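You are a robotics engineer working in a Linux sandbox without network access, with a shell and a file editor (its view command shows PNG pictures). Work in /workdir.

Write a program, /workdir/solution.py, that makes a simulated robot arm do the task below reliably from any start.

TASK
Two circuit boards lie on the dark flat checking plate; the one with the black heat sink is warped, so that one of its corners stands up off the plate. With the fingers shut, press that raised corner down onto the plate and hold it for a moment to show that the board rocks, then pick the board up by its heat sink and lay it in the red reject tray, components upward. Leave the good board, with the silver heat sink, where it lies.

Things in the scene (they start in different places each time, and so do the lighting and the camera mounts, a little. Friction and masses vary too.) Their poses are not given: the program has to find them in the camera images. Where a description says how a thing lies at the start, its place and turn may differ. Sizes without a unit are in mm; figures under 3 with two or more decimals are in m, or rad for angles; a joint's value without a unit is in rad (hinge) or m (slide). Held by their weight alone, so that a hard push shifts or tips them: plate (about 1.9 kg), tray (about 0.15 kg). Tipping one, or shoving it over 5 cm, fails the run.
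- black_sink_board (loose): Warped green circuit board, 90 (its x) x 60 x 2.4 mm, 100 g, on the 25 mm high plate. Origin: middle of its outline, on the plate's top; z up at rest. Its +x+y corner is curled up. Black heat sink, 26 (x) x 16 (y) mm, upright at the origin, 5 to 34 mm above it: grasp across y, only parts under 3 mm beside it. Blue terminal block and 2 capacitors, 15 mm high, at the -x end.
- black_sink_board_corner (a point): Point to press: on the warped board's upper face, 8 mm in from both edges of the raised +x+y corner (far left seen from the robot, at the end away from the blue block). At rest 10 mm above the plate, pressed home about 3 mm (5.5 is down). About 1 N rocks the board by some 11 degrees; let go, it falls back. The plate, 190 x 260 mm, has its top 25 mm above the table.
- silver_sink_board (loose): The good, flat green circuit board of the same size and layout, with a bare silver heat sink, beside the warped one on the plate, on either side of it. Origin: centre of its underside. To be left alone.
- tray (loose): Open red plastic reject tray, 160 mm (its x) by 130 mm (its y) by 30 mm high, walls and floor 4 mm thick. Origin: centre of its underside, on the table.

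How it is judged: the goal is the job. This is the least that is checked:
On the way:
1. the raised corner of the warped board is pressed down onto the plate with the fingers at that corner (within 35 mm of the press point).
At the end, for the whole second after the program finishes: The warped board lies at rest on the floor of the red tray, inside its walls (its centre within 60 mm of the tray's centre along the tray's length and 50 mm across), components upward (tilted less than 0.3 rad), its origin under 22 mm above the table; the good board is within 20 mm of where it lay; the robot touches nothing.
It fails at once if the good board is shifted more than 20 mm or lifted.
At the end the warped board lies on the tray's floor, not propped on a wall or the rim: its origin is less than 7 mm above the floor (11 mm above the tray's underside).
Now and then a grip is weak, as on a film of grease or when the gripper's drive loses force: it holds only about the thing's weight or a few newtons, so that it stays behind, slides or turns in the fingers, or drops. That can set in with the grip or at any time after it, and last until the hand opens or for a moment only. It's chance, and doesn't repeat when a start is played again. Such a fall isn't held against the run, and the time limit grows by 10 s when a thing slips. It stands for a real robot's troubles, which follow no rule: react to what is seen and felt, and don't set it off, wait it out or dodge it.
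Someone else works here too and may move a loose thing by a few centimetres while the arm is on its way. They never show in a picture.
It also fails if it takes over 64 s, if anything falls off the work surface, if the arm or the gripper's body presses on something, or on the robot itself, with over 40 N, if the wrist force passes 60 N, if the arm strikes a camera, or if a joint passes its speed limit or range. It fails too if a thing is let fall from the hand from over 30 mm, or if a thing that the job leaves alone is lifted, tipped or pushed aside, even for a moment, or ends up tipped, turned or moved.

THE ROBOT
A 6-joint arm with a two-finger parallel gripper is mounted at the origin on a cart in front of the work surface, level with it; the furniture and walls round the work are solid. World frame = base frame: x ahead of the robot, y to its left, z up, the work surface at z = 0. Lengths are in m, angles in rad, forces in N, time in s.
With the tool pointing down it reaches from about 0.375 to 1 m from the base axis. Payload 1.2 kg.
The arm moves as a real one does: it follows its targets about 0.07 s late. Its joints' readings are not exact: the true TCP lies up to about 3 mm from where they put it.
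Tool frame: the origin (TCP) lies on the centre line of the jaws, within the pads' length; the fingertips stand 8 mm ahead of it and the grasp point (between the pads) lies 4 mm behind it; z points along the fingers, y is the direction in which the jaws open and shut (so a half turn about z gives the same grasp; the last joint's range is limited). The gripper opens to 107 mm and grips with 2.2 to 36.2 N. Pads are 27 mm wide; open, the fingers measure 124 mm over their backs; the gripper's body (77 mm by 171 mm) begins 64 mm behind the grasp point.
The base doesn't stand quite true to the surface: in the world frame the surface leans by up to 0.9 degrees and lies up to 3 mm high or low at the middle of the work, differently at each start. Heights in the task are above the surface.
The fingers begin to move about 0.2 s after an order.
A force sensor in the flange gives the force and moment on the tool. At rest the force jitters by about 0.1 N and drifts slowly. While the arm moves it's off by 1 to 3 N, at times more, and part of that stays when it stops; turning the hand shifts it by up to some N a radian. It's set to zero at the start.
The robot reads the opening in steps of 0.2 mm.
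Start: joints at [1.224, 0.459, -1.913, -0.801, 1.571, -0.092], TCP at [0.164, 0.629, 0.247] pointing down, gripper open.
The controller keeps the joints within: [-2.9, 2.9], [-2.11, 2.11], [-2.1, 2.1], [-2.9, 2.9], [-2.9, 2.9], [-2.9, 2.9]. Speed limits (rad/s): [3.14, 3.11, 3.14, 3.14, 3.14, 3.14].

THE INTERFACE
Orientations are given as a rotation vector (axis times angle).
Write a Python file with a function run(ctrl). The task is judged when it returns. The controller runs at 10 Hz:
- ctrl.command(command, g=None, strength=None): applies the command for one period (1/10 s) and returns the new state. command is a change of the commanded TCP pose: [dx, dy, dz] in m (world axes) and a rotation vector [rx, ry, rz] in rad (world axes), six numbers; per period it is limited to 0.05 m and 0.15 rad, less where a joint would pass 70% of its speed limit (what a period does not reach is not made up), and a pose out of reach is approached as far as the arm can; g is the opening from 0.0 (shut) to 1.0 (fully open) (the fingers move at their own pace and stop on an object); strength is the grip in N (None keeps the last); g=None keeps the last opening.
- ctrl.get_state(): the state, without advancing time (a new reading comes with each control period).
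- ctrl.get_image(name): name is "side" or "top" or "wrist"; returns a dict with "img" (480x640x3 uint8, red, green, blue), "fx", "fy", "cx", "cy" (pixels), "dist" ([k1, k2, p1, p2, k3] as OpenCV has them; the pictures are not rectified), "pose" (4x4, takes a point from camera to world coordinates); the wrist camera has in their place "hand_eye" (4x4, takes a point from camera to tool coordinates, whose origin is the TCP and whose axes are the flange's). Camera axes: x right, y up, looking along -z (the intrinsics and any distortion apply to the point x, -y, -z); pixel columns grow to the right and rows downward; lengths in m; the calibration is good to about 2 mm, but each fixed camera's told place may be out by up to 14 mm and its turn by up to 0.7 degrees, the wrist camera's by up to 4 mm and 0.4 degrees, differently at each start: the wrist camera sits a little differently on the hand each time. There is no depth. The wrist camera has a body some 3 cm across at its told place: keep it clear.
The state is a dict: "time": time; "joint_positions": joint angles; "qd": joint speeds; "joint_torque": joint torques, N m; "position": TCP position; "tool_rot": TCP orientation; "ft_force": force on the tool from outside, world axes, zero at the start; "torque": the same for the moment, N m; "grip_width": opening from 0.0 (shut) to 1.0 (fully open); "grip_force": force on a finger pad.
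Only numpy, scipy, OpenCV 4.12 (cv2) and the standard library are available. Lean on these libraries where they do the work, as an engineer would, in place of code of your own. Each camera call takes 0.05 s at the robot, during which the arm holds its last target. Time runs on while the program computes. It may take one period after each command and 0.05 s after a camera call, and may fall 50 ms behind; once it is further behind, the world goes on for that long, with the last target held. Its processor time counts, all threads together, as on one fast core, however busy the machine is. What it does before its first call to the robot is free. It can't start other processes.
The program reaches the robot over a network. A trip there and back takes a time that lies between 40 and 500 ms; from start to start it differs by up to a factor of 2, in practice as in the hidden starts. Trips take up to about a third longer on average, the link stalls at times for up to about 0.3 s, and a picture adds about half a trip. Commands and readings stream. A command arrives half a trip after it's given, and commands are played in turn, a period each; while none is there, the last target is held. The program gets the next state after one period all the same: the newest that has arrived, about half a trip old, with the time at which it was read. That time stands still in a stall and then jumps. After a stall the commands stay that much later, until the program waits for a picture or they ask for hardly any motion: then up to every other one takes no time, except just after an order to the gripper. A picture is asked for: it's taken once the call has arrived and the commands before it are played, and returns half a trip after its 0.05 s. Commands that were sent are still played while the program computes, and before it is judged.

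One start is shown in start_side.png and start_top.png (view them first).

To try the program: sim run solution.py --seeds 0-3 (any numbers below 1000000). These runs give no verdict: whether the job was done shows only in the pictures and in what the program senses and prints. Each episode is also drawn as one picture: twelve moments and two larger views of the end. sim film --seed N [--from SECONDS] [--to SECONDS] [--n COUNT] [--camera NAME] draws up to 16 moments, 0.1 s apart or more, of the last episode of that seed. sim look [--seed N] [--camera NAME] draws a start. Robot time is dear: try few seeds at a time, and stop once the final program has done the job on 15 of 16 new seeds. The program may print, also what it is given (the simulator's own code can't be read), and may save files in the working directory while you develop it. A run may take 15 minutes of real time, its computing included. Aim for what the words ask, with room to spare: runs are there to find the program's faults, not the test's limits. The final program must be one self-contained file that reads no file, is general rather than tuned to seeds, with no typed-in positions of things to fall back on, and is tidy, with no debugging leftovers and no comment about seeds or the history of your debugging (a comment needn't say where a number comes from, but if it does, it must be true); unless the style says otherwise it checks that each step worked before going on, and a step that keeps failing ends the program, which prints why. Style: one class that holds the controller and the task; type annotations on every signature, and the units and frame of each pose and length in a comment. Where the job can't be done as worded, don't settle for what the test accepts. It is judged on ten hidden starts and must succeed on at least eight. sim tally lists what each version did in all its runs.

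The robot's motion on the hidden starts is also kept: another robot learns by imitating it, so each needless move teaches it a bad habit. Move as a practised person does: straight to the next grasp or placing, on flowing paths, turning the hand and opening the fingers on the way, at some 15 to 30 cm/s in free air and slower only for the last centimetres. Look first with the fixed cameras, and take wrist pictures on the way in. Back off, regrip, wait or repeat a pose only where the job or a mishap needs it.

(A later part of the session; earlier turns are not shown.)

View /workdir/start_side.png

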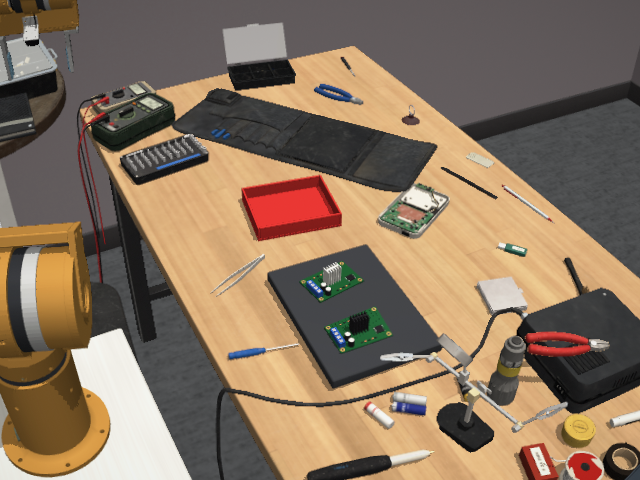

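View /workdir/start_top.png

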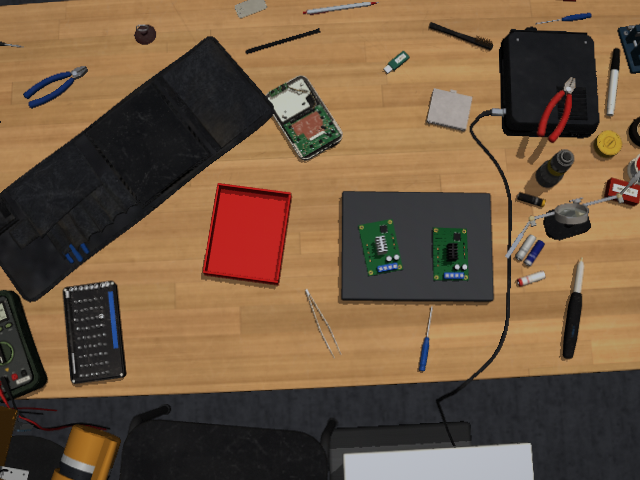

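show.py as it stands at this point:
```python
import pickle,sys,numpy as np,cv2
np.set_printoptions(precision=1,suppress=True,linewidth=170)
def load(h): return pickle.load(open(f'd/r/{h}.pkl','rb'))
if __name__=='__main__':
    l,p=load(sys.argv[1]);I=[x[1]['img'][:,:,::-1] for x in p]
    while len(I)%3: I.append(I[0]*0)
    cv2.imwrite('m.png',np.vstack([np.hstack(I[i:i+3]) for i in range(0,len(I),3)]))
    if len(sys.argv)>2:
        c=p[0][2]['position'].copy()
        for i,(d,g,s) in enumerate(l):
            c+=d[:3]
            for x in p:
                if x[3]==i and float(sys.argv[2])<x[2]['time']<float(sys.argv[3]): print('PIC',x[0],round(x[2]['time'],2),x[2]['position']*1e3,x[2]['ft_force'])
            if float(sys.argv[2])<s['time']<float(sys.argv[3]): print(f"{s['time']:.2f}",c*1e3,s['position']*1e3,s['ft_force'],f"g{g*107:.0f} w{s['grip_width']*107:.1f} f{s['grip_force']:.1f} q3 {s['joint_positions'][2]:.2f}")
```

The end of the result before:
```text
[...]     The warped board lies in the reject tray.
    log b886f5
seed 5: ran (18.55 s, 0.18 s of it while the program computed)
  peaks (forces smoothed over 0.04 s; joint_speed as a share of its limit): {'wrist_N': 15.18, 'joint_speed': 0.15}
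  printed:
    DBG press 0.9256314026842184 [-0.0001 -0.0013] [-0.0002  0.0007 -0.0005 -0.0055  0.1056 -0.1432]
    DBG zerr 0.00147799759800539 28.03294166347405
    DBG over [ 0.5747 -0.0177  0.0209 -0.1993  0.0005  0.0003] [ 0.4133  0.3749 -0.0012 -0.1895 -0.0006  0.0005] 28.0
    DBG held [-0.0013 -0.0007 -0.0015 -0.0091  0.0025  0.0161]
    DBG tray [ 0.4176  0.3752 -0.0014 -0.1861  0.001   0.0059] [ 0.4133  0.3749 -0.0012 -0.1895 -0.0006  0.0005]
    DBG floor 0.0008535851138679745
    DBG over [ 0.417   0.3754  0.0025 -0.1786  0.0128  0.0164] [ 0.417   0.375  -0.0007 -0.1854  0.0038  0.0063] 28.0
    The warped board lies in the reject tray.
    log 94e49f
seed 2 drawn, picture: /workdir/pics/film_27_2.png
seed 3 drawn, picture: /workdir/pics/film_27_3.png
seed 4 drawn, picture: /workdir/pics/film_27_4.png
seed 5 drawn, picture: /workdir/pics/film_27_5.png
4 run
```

View /workdir/pics/film_27_3.png

```bash
cd /workdir; python show.py 6c6fd3 2.9 99; sim film --seed 3 --from 4.5 --to 10.5 --n 12 --camera side
```

View /workdir/m.png

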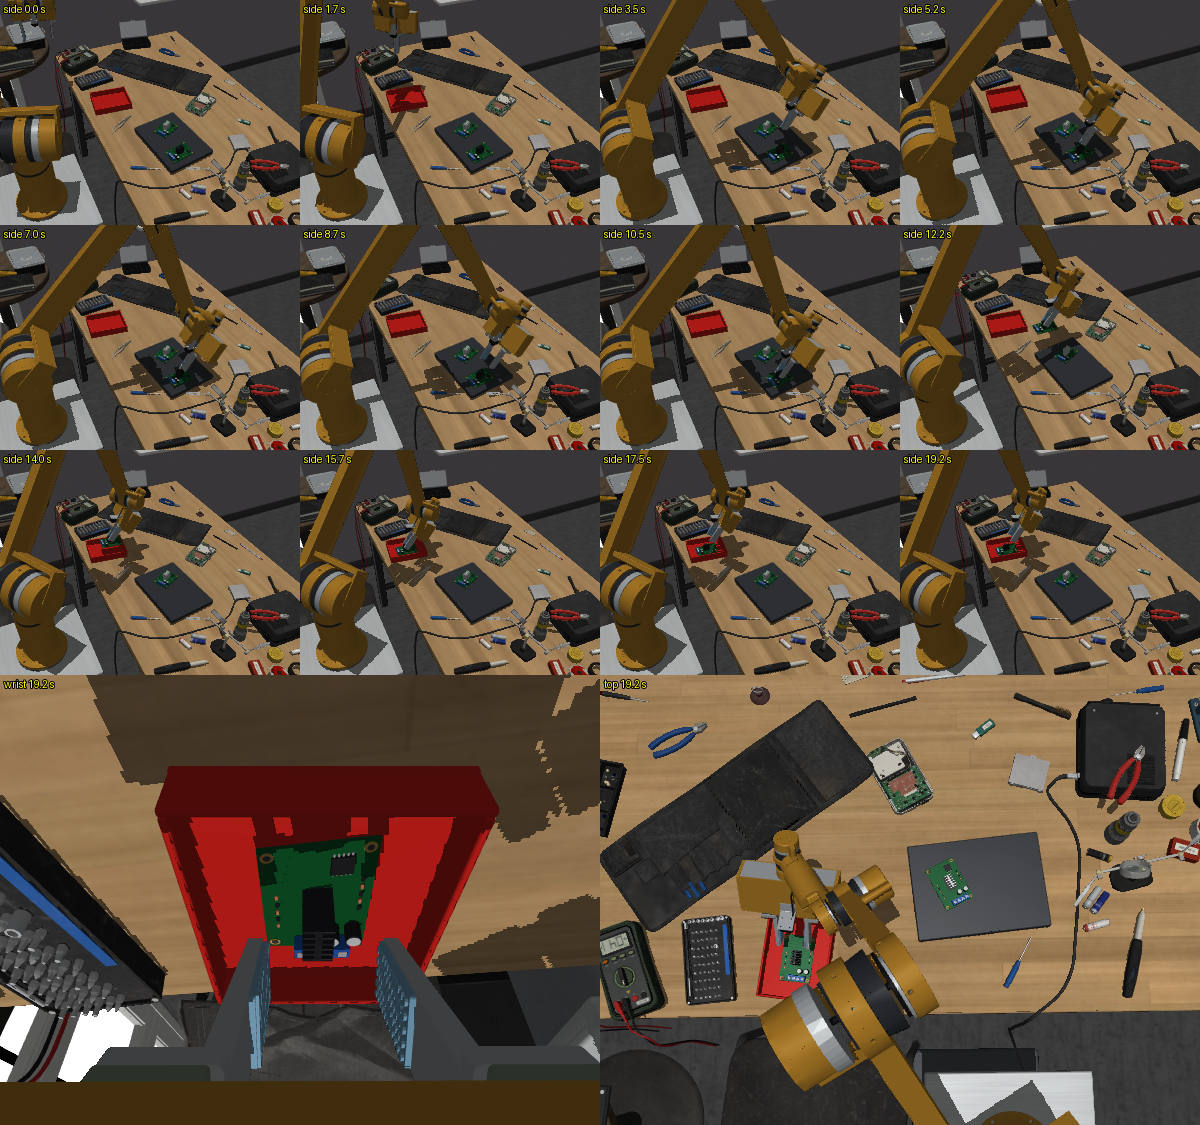

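```text
2.98 [529.6  37.3 122.5] [531.2 143.8 142.9] [ 0.5 -2.  -2.3] g0 w0.4 f0.0 q3 -1.94
3.06 [526.2  11.9 117.7] [532.9 119.8 138.6] [-0.7 -2.2 -2. ] g0 w0.4 f0.0 q3 -1.94
3.17 [523.   -6.2 114.3] [533.5  86.4 132.6] [ 0.2  0.4 -2.3] g0 w0.4 f0.0 q3 -1.94
3.27 [521.2 -15.2 112.6] [532.3  58.1 127.4] [ 0.1 -0.1 -2. ] g0 w0.4 f0.0 q3 -1.95
3.38 [520.7 -17.5 112.2] [529.5  28.4 121.9] [-1.  -2.6 -1.9] g0 w0.4 f0.0 q3 -1.95
PIC wrist 3.83 [521.  -17.6 112.8] [-0.3 -1.5 -1.9]
3.97 [520.8 -17.1 111. ] [520.9 -17.1 112.7] [-0.4 -0.8 -1.8] g0 w0.4 f0.0 q3 -1.95
4.06 [521.3 -15.5 106.3] [520.9 -17.  112.7] [-0.3 -1.3 -1.7] g0 w0.4 f0.0 q3 -1.95
4.14 [522.  -12.7  96.8] [520.8 -17.  112.7] [-0.3 -1.2 -1.5] g0 w0.4 f0.0 q3 -1.95
4.25 [522.8  -9.8  83.8] [520.8 -16.8 112.2] [-0.4 -1.1 -1.3] g0 w0.4 f0.0 q3 -1.95
4.37 [523.3  -7.9  70.3] [521.6 -15.5 107.8] [-0.5 -2.9 -0.3] g0 w0.4 f0.0 q3 -1.95
4.46 [523.5  -7.2  59. ] [522.2 -13.1  99.8] [-1.  -2.1 -1. ] g0 w0.4 f0.0 q3 -1.96
4.56 [523.5  -7.2  51.1] [522.8 -10.6  88.9] [-0.1 -1.4 -1.6] g0 w0.4 f0.0 q3 -1.96
4.66 [523.5  -7.2  46.7] [523.1  -8.2  75. ] [ 0.3 -1.7 -1.3] g0 w0.4 f0.0 q3 -1.97
4.77 [523.5  -7.2  44.9] [522.8  -7.1  63. ] [-1.1 -1.5 -1.6] g0 w0.4 f0.0 q3 -1.97
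4.87 [523.5  -7.2  44.4] [523.1  -6.9  54. ] [-0.1 -1.  -1.7] g0 w0.4 f0.0 q3 -1.97
4.95 [523.5  -7.2  43.9] [523.   -6.9  48.8] [-1.2 -2.  -2. ] g0 w0.4 f0.0 q3 -1.97
5.06 [523.5  -7.2  43.4] [523.3  -6.9  45.8] [ 0.5 -1.7 -1.4] g0 w0.4 f0.2 q3 -1.98
5.13 [523.5  -7.2  42.9] [523.5  -6.9  45.2] [ 0.7 -2.  -1.3] g0 w0.4 f0.2 q3 -1.98
5.24 [523.5  -7.2  42.4] [523.7  -6.9  45.2] [ 0.4 -1.5 -1.4] g0 w0.4 f0.2 q3 -1.98
5.34 [523.5  -7.2  41.9] [523.8  -6.9  44.7] [-0.  -1.4 -1.5] g0 w0.4 f0.2 q3 -1.98
5.43 [523.5  -7.2  41.4] [523.7  -6.9  44.1] [ 0.3 -1.5 -1. ] g0 w0.4 f0.2 q3 -1.98
5.55 [523.5  -7.2  40.9] [523.7  -6.9  43.3] [ 1.  -1.7 -1.4] g0 w0.4 f0.2 q3 -1.98
5.62 [523.5  -7.2  40.4] [523.7  -6.9  43. ] [ 1.1 -1.5 -1.5] g0 w0.4 f0.2 q3 -1.98
5.69 [523.5  -7.2  39.9] [523.7  -6.9  42.5] [ 0.8 -1.5 -1.2] g0 w0.4 f0.2 q3 -1.98
5.83 [523.5  -7.2  39.4] [523.7  -6.9  41.8] [ 1.6 -1.9 -0.9] g0 w0.4 f0.2 q3 -1.98
5.96 [523.5  -7.2  38.9] [523.6  -6.9  41.2] [ 1.1 -1.8 -1.2] g0 w0.4 f0.2 q3 -1.98
6.07 [523.5  -7.2  38.4] [523.6  -6.9  40.6] [ 0.6 -1.1 -1. ] g0 w0.4 f0.2 q3 -1.98
6.16 [523.5  -7.2  37.9] [523.6  -6.9  40.1] [ 1.1 -1.1 -0.8] g0 w0.4 f0.2 q3 -1.98
6.20 [523.5  -7.2  37.4] [523.6  -6.9  39.9] [ 1.  -1.1 -0.5] g0 w0.4 f0.3 q3 -1.98
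6.37 [523.5  -7.2  36.9] [523.6  -6.9  39.2] [ 0.7 -1.   0.2] g0 w0.4 f0.7 q3 -1.98
6.44 [523.5  -7.2  36.4] [523.6  -6.9  38.9] [ 0.2 -0.6  3.2] g0 w0.4 f2.0 q3 -1.98
6.55 [523.5  -7.2  38.1] [523.7  -7.   38.7] [-0.9 -0.3  7. ] g0 w0.4 f3.9 q3 -1.98
6.65 [523.5  -7.2  38.1] [523.7  -7.   38.5] [-1.7  0.3 11. ] g0 w0.4 f5.6 q3 -1.98
6.74 [523.5  -7.2  38.1] [523.7  -7.   38.4] [-2.7  0.4 14.3] g0 w0.4 f7.2 q3 -1.98
6.87 [523.5  -7.2  38.1] [523.7  -7.   38.4] [-2.2  0.4 12.2] g0 w0.4 f6.3 q3 -1.98
6.96 [523.5  -7.2  38.1] [523.7  -7.   38.7] [-1.2  0.2  7.4] g0 w0.4 f3.9 q3 -1.98
7.04 [523.5  -7.2  38.1] [523.7  -7.   38.7] [-1.2 -0.2  7.1] g0 w0.4 f3.8 q3 -1.98
PIC wrist 7.54 [523.7  -7.   38.7] [-1.2 -0.1  7.3]
7.63 [523.5  -7.2  39.2] [523.7  -7.   38.7] [-0.7 -0.1  7. ] g0 w0.4 f3.8 q3 -1.98
7.73 [523.5  -7.2  43.7] [523.7  -7.   38.7] [-1.  -0.2  7.2] g44 w0.4 f3.8 q3 -1.98
7.85 [523.5  -7.2  52.6] [523.7  -7.   38.7] [-0.7 -0.2  7.1] g44 w0.4 f3.8 q3 -1.98
7.93 [523.5  -8.   64.4] [523.6  -7.   38.9] [ 1.1 -0.7  2.8] g44 w0.4 f1.7 q3 -1.98
8.06 [523.6 -11.6  75.8] [522.4  -7.   42.4] [ 0.3 -2.6 -1. ] g44 w0.4 f0.2 q3 -1.98
8.14 [523.7 -18.   84.3] [522.1  -7.   47.6] [-0.5 -2.2 -2.6] g44 w5.1 f0.0 q3 -1.98
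8.24 [523.7 -24.5  89.3] [522.7  -7.3  58. ] [-0.3 -1.8 -2.2] g44 w23.2 f0.0 q3 -1.97
8.32 [523.7 -28.3  91.5] [523.4  -8.8  68.7] [-0.1 -2.1 -1.6] g44 w38.8 f0.0 q3 -1.97
8.39 [523.7 -29.3  92.1] [524.  -11.5  76.8] [-0.7 -3.  -0.7] g44 w42.8 f0.0 q3 -1.97
PIC wrist 8.92 [523.5 -29.5  92.3] [-0.3 -1.1 -1.6]
9.03 [523.  -29.4  91. ] [523.6 -29.5  92.3] [-0.1 -1.1 -1.7] g44 w44.1 f0.0 q3 -1.96
9.12 [520.3 -29.7  86.9] [523.6 -29.4  92.3] [-0.1 -1.3 -1.6] g44 w44.1 f0.0 q3 -1.96
9.22 [515.  -30.3  78.8] [523.6 -29.3  92.3] [-0.1 -1.  -1.8] g44 w44.1 f0.0 q3 -1.96
9.29 [508.2 -31.   68.4] [523.8 -29.3  92.2] [-0.5 -1.3 -1.5] g44 w44.1 f0.0 q3 -1.96
9.41 [502.1 -31.7  59. ] [523.2 -29.3  91.3] [ 0.1 -1.5 -1.5] g44 w44.1 f0.0 q3 -1.96
9.52 [497.9 -32.2  52.4] [519.6 -29.4  85.9] [ 0.7 -2.2 -0.5] g44 w44.1 f0.0 q3 -1.98
9.62 [495.5 -32.4  48.8] [513.2 -30.   76.5] [-0.  -2.4 -0.6] g0 w44.1 f0.0 q3 -2.00
9.71 [494.5 -32.5  47.2] [506.6 -30.6  66.7] [-0.6 -2.6 -0.9] g0 w44.1 f0.0 q3 -2.02
9.79 [494.2 -32.6  46.8] [501.3 -31.1  58.8] [-0.5 -1.3 -1.8] g0 w44.1 f0.0 q3 -2.04
9.91 [494.2 -32.6  46.8] [496.7 -31.8  51.4] [-0.1 -2.2 -1. ] g0 w44.1 f0.0 q3 -2.05
10.02 [494.2 -32.6  46.8] [494.9 -32.2  48.4] [ 0.2 -1.1 -1.3] g0 w44.1 f0.0 q3 -2.06
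10.12 [494.2 -32.6  46.8] [494.5 -32.3  47.6] [-0.1 -1.5 -1.7] g0 w30.9 f0.0 q3 -2.06
10.21 [494.2 -32.6  46.8] [494.5 -32.4  47.6] [-0.4 -1.   0.7] g0 w15.8 f30.0 q3 -2.06
10.29 [494.2 -32.6  48.1] [494.5 -32.4  47.6] [-0.  -1.   0.6] g0 w15.8 f29.9 q3 -2.06
10.42 [494.2 -32.6  53.2] [494.5 -32.4  47.6] [-0.4 -1.1  0.9] g0 w15.8 f29.9 q3 -2.06
10.51 [494.2 -32.6  63.4] [494.5 -32.4  47.6] [ 0.  -1.   0.9] g0 w15.8 f30.0 q3 -2.06
10.59 [494.2 -32.6  77.5] [494.5 -32.4  47.6] [-0.2 -0.6  0.9] g0 w15.8 f30.0 q3 -2.06
10.69 [494.6 -30.5  91.5] [493.6 -32.3  48.1] [ 0.2 -2.2 -3.3] g0 w15.8 f29.9 q3 -2.06
10.81 [496.  -22.5 101.8] [492.6 -32.3  54.4] [-0.4 -1.7 -3.9] g0 w15.8 f29.9 q3 -2.06
10.92 [498.4  -6.3 106.9] [493.4 -32.5  67.5] [-0.6 -2.7 -3. ] g0 w15.8 f29.9 q3 -2.05
11.01 [500.8  16.3 108.2] [494.  -32.5  81.3] [ 1.2 -2.  -3.3] g0 w15.8 f29.9 q3 -2.04
11.08 [502.2  41.1 108.2] [494.8 -30.9  92.2] [ 0.3 -1.8 -3.5] g0 w15.8 f29.9 q3 -2.04
11.18 [502.4  66.1 108.2] [496.3 -24.  102.5] [-0.1 -2.5 -2.6] g0 w15.8 f29.9 q3 -2.03
11.25 [501.4  91.2 108.2] [498.2 -13.  107.3] [-0.7 -1.5 -2.8] g0 w15.8 f29.9 q3 -2.02
11.42 [499.1 116.4 108.2] [501.8  23.8 109.9] [ 0.6 -2.2 -2.6] g0 w15.8 f29.9 q3 -2.00
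11.53 [495.5 141.5 108.2] [502.7  51.1 109.7] [-0.3 -1.8 -2.3] g0 w15.8 f29.9 q3 -1.99
11.61 [490.6 166.6 108.2] [502.5  72.1 109.5] [ 0.8 -1.6 -3.4] g0 w15.8 f29.9 q3 -1.99
11.72 [484.5 191.6 108.2] [500.8 101.5 109.5] [ 0.1 -1.6 -2.9] g0 w15.8 f29.9 q3 -1.98
11.82 [477.1 216.3 108.2] [498.2 124.6 109.5] [-0.5 -2.4 -4.2] g0 w15.8 f29.9 q3 -1.98
11.93 [468.5 240.8 108.2] [493.6 151.8 109.5] [ 0.8 -1.4 -1.9] g0 w15.8 f29.9 q3 -1.97
12.03 [458.5 265.  108.2] [488.2 176.8 109.5] [ 0.5 -2.9 -3.2] g0 w15.8 f29.9 q3 -1.97
12.09 [447.4 288.7 108.2] [484.  193.4 109.5] [ 0.5 -1.9 -3.4] g0 w15.8 f29.9 q3 -1.97
12.20 [435.  312.  108.2] [476.4 220.3 109.7] [-0.7 -2.1 -2.5] g0 w15.8 f29.9 q3 -1.97
12.29 [421.9 334.  107.6] [468.4 242.8 109.7] [-0.5 -2.  -1.6] g0 w15.8 f29.9 q3 -1.97
12.39 [410.  352.  104.7] [458.4 266.9 109.7] [ 0.3 -1.  -2.1] g0 w15.8 f29.9 q3 -1.98
12.49 [401.9 363.5  98.7] [447.1 290.7 109.7] [ 0.8 -1.8 -2.7] g0 w15.8 f29.9 q3 -1.98
12.58 [398.3 368.4  92. ] [435.7 312.  109.7] [ 0.2 -2.  -3.7] g0 w15.8 f29.9 q3 -1.99
12.69 [397.5 369.4  87.6] [421.7 335.5 109.1] [-1.  -1.1 -1.3] g0 w15.8 f29.9 q3 -2.00
12.82 [397.5 369.4  86.3] [407.8 356.6 105. ] [-0.9 -1.6 -2.8] g0 w15.8 f29.9 q3 -2.01
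PIC wrist 13.31 [397.6 369.4  86.3] [-0.4 -1.9 -2.4]
13.40 [396.9 370.4  85.8] [397.6 369.4  86.5] [-0.  -2.2 -2.6] g0 w15.8 f29.9 q3 -2.02
13.52 [394.6 374.2  83.7] [397.7 369.5  86.7] [-0.2 -2.3 -2.4] g0 w15.8 f29.9 q3 -2.02
13.59 [389.7 381.7  79.4] [397.7 369.5  86.7] [ 0.1 -2.1 -3. ] g0 w15.8 f29.9 q3 -2.02
13.68 [383.4 391.2  73. ] [397.7 369.5  86.8] [ 0.1 -2.1 -2.6] g0 w15.8 f29.9 q3 -2.02
13.79 [377.8 399.2  64.3] [397.4 370.7  86.8] [-0.3 -2.9 -1.3] g0 w15.8 f29.9 q3 -2.02
13.90 [374.6 403.6  53.9] [394.8 375.5  84.7] [-0.5 -2.7 -2.9] g0 w15.8 f29.9 q3 -2.02
14.01 [373.6 405.   43.6] [388.9 384.2  79.2] [-0.2 -2.4 -1.9] g0 w15.8 f29.9 q3 -2.02
14.12 [373.4 405.2  35.7] [381.6 394.4  71. ] [-1.3 -1.6 -2.6] g0 w15.8 f29.9 q3 -2.03
14.18 [373.4 405.2  31.3] [378.1 399.   65.5] [ 0.1 -2.  -2.2] g0 w15.8 f29.9 q3 -2.03
14.28 [373.4 405.2  29.4] [374.2 404.   54. ] [ 0.2 -1.9 -2.9] g0 w15.8 f29.9 q3 -2.03
14.40 [373.4 405.2  29. ] [372.9 405.2  41.9] [-0.3 -2.6 -3. ] g0 w15.8 f29.9 q3 -2.03
14.52 [373.4 405.2  28.5] [372.8 405.1  33.5] [-0.9 -1.5 -2.8] g0 w15.8 f29.9 q3 -2.03
14.62 [373.4 405.2  28. ] [373.  405.3  30.4] [-0.7 -2.3 -3.1] g0 w15.8 f29.9 q3 -2.03
14.72 [373.4 405.2  27.5] [373.4 405.4  29.7] [-1.3 -1.5 -2.9] g0 w15.8 f29.9 q3 -2.03
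14.82 [373.4 405.2  27. ] [373.6 405.5  29.7] [-1.  -1.8 -2.7] g0 w15.8 f29.9 q3 -2.03
14.93 [373.4 405.2  27. ] [373.7 405.6  29.3] [-1.1 -2.1 -2.9] g0 w15.8 f29.9 q3 -2.03
14.93 [373.4 405.2  26.5] [373.7 405.5  29.3] [-1.1 -2.1 -2.7] g0 w15.8 f29.9 q3 -2.03
14.93 [373.4 405.2  26.5] [373.7 405.5  29.3] [-1.1 -2.1 -2.7] g0 w15.8 f29.9 q3 -2.03
15.19 [373.4 405.2  26.5] [373.5 405.3  27.5] [-0.1 -2.4 -2.6] g0 w15.8 f29.9 q3 -2.03
15.32 [373.4 405.2  26. ] [373.5 405.3  27.4] [-0.7 -2.4 -2.1] g0 w15.8 f29.9 q3 -2.03
15.41 [373.4 405.2  25.5] [373.6 405.4  27.2] [-0.4 -2.6 -2.3] g0 w15.8 f29.9 q3 -2.03
15.53 [373.4 405.2  25. ] [373.5 405.3  26.9] [-0.1 -2.6 -2.7] g0 w15.8 f29.9 q3 -2.03
15.61 [373.4 405.2  24.5] [373.5 405.4  26.7] [-0.3 -2.2 -2.5] g0 w15.8 f29.9 q3 -2.03
15.72 [373.4 405.2  24. ] [373.6 405.4  26.4] [-0.2 -4.7  4.8] g0 w15.8 f30.0 q3 -2.03
15.81 [373.4 405.2  26.2] [373.6 405.4  26.4] [-0.8 -5.8  8.9] g0 w15.8 f30.0 q3 -2.03
15.92 [373.4 405.2  26.2] [373.7 405.5  26.3] [-1.7 -7.1 13.4] g0 w15.8 f30.0 q3 -2.03
16.02 [373.4 405.2  26.2] [373.7 405.5  26.3] [-2.6 -8.6 17.5] g44 w15.8 f30.0 q3 -2.03
16.12 [373.4 405.2  26.2] [373.6 405.5  26.5] [-0.4 -3.3  1.3] g44 w15.8 f29.9 q3 -2.03
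16.22 [373.4 405.2  26.2] [373.6 405.3  26.5] [ 0.1 -2.3 -0.5] g44 w15.8 f29.9 q3 -2.03
16.31 [373.4 405.2  26.2] [373.6 405.3  26.5] [ 0.6 -2.  -0.1] g44 w15.8 f29.9 q3 -2.03
16.40 [373.4 405.2  26.2] [373.6 405.2  26.5] [ 0.3 -2.3  0.3] g44 w15.8 f29.9 q3 -2.03
16.48 [373.4 405.2  26.2] [373.4 405.   26.4] [ 0.1 -2.4 -0.9] g44 w23.0 f0.0 q3 -2.03
16.60 [373.4 405.2  27.5] [373.4 405.   26.4] [-0.5 -2.2 -1.4] g44 w40.9 f0.0 q3 -2.03
16.71 [373.5 405.2  32.7] [373.4 405.   26.4] [-0.3 -2.7 -1. ] g44 w43.7 f0.0 q3 -2.03
16.82 [374.7 405.1  42.3] [373.3 405.1  26.4] [-0.7 -2.7 -1.1] g44 w43.9 f0.0 q3 -2.03
16.87 [379.4 404.4  53.3] [373.3 405.1  26.4] [-0.5 -2.4 -1.6] g44 w43.9 f0.0 q3 -2.03
16.95 [387.7 403.2  62. ] [373.2 405.1  27. ] [-0.8 -1.7 -1.1] g44 w44.1 f0.0 q3 -2.03
17.11 [396.  401.9  66.7] [373.1 405.   34.6] [ 0.7 -2.2 -1. ] g44 w44.1 f0.0 q3 -2.03
17.23 [400.7 401.   68.7] [375.9 405.3  47.3] [ 0.6 -2.3 -2.1] g44 w44.1 f0.0 q3 -2.02
17.29 [401.9 400.8  69.2] [380.1 405.1  55.3] [-0.1 -2.3 -1.7] g44 w44.1 f0.0 q3 -2.02
picture: /workdir/pics/part_0_3.png
```

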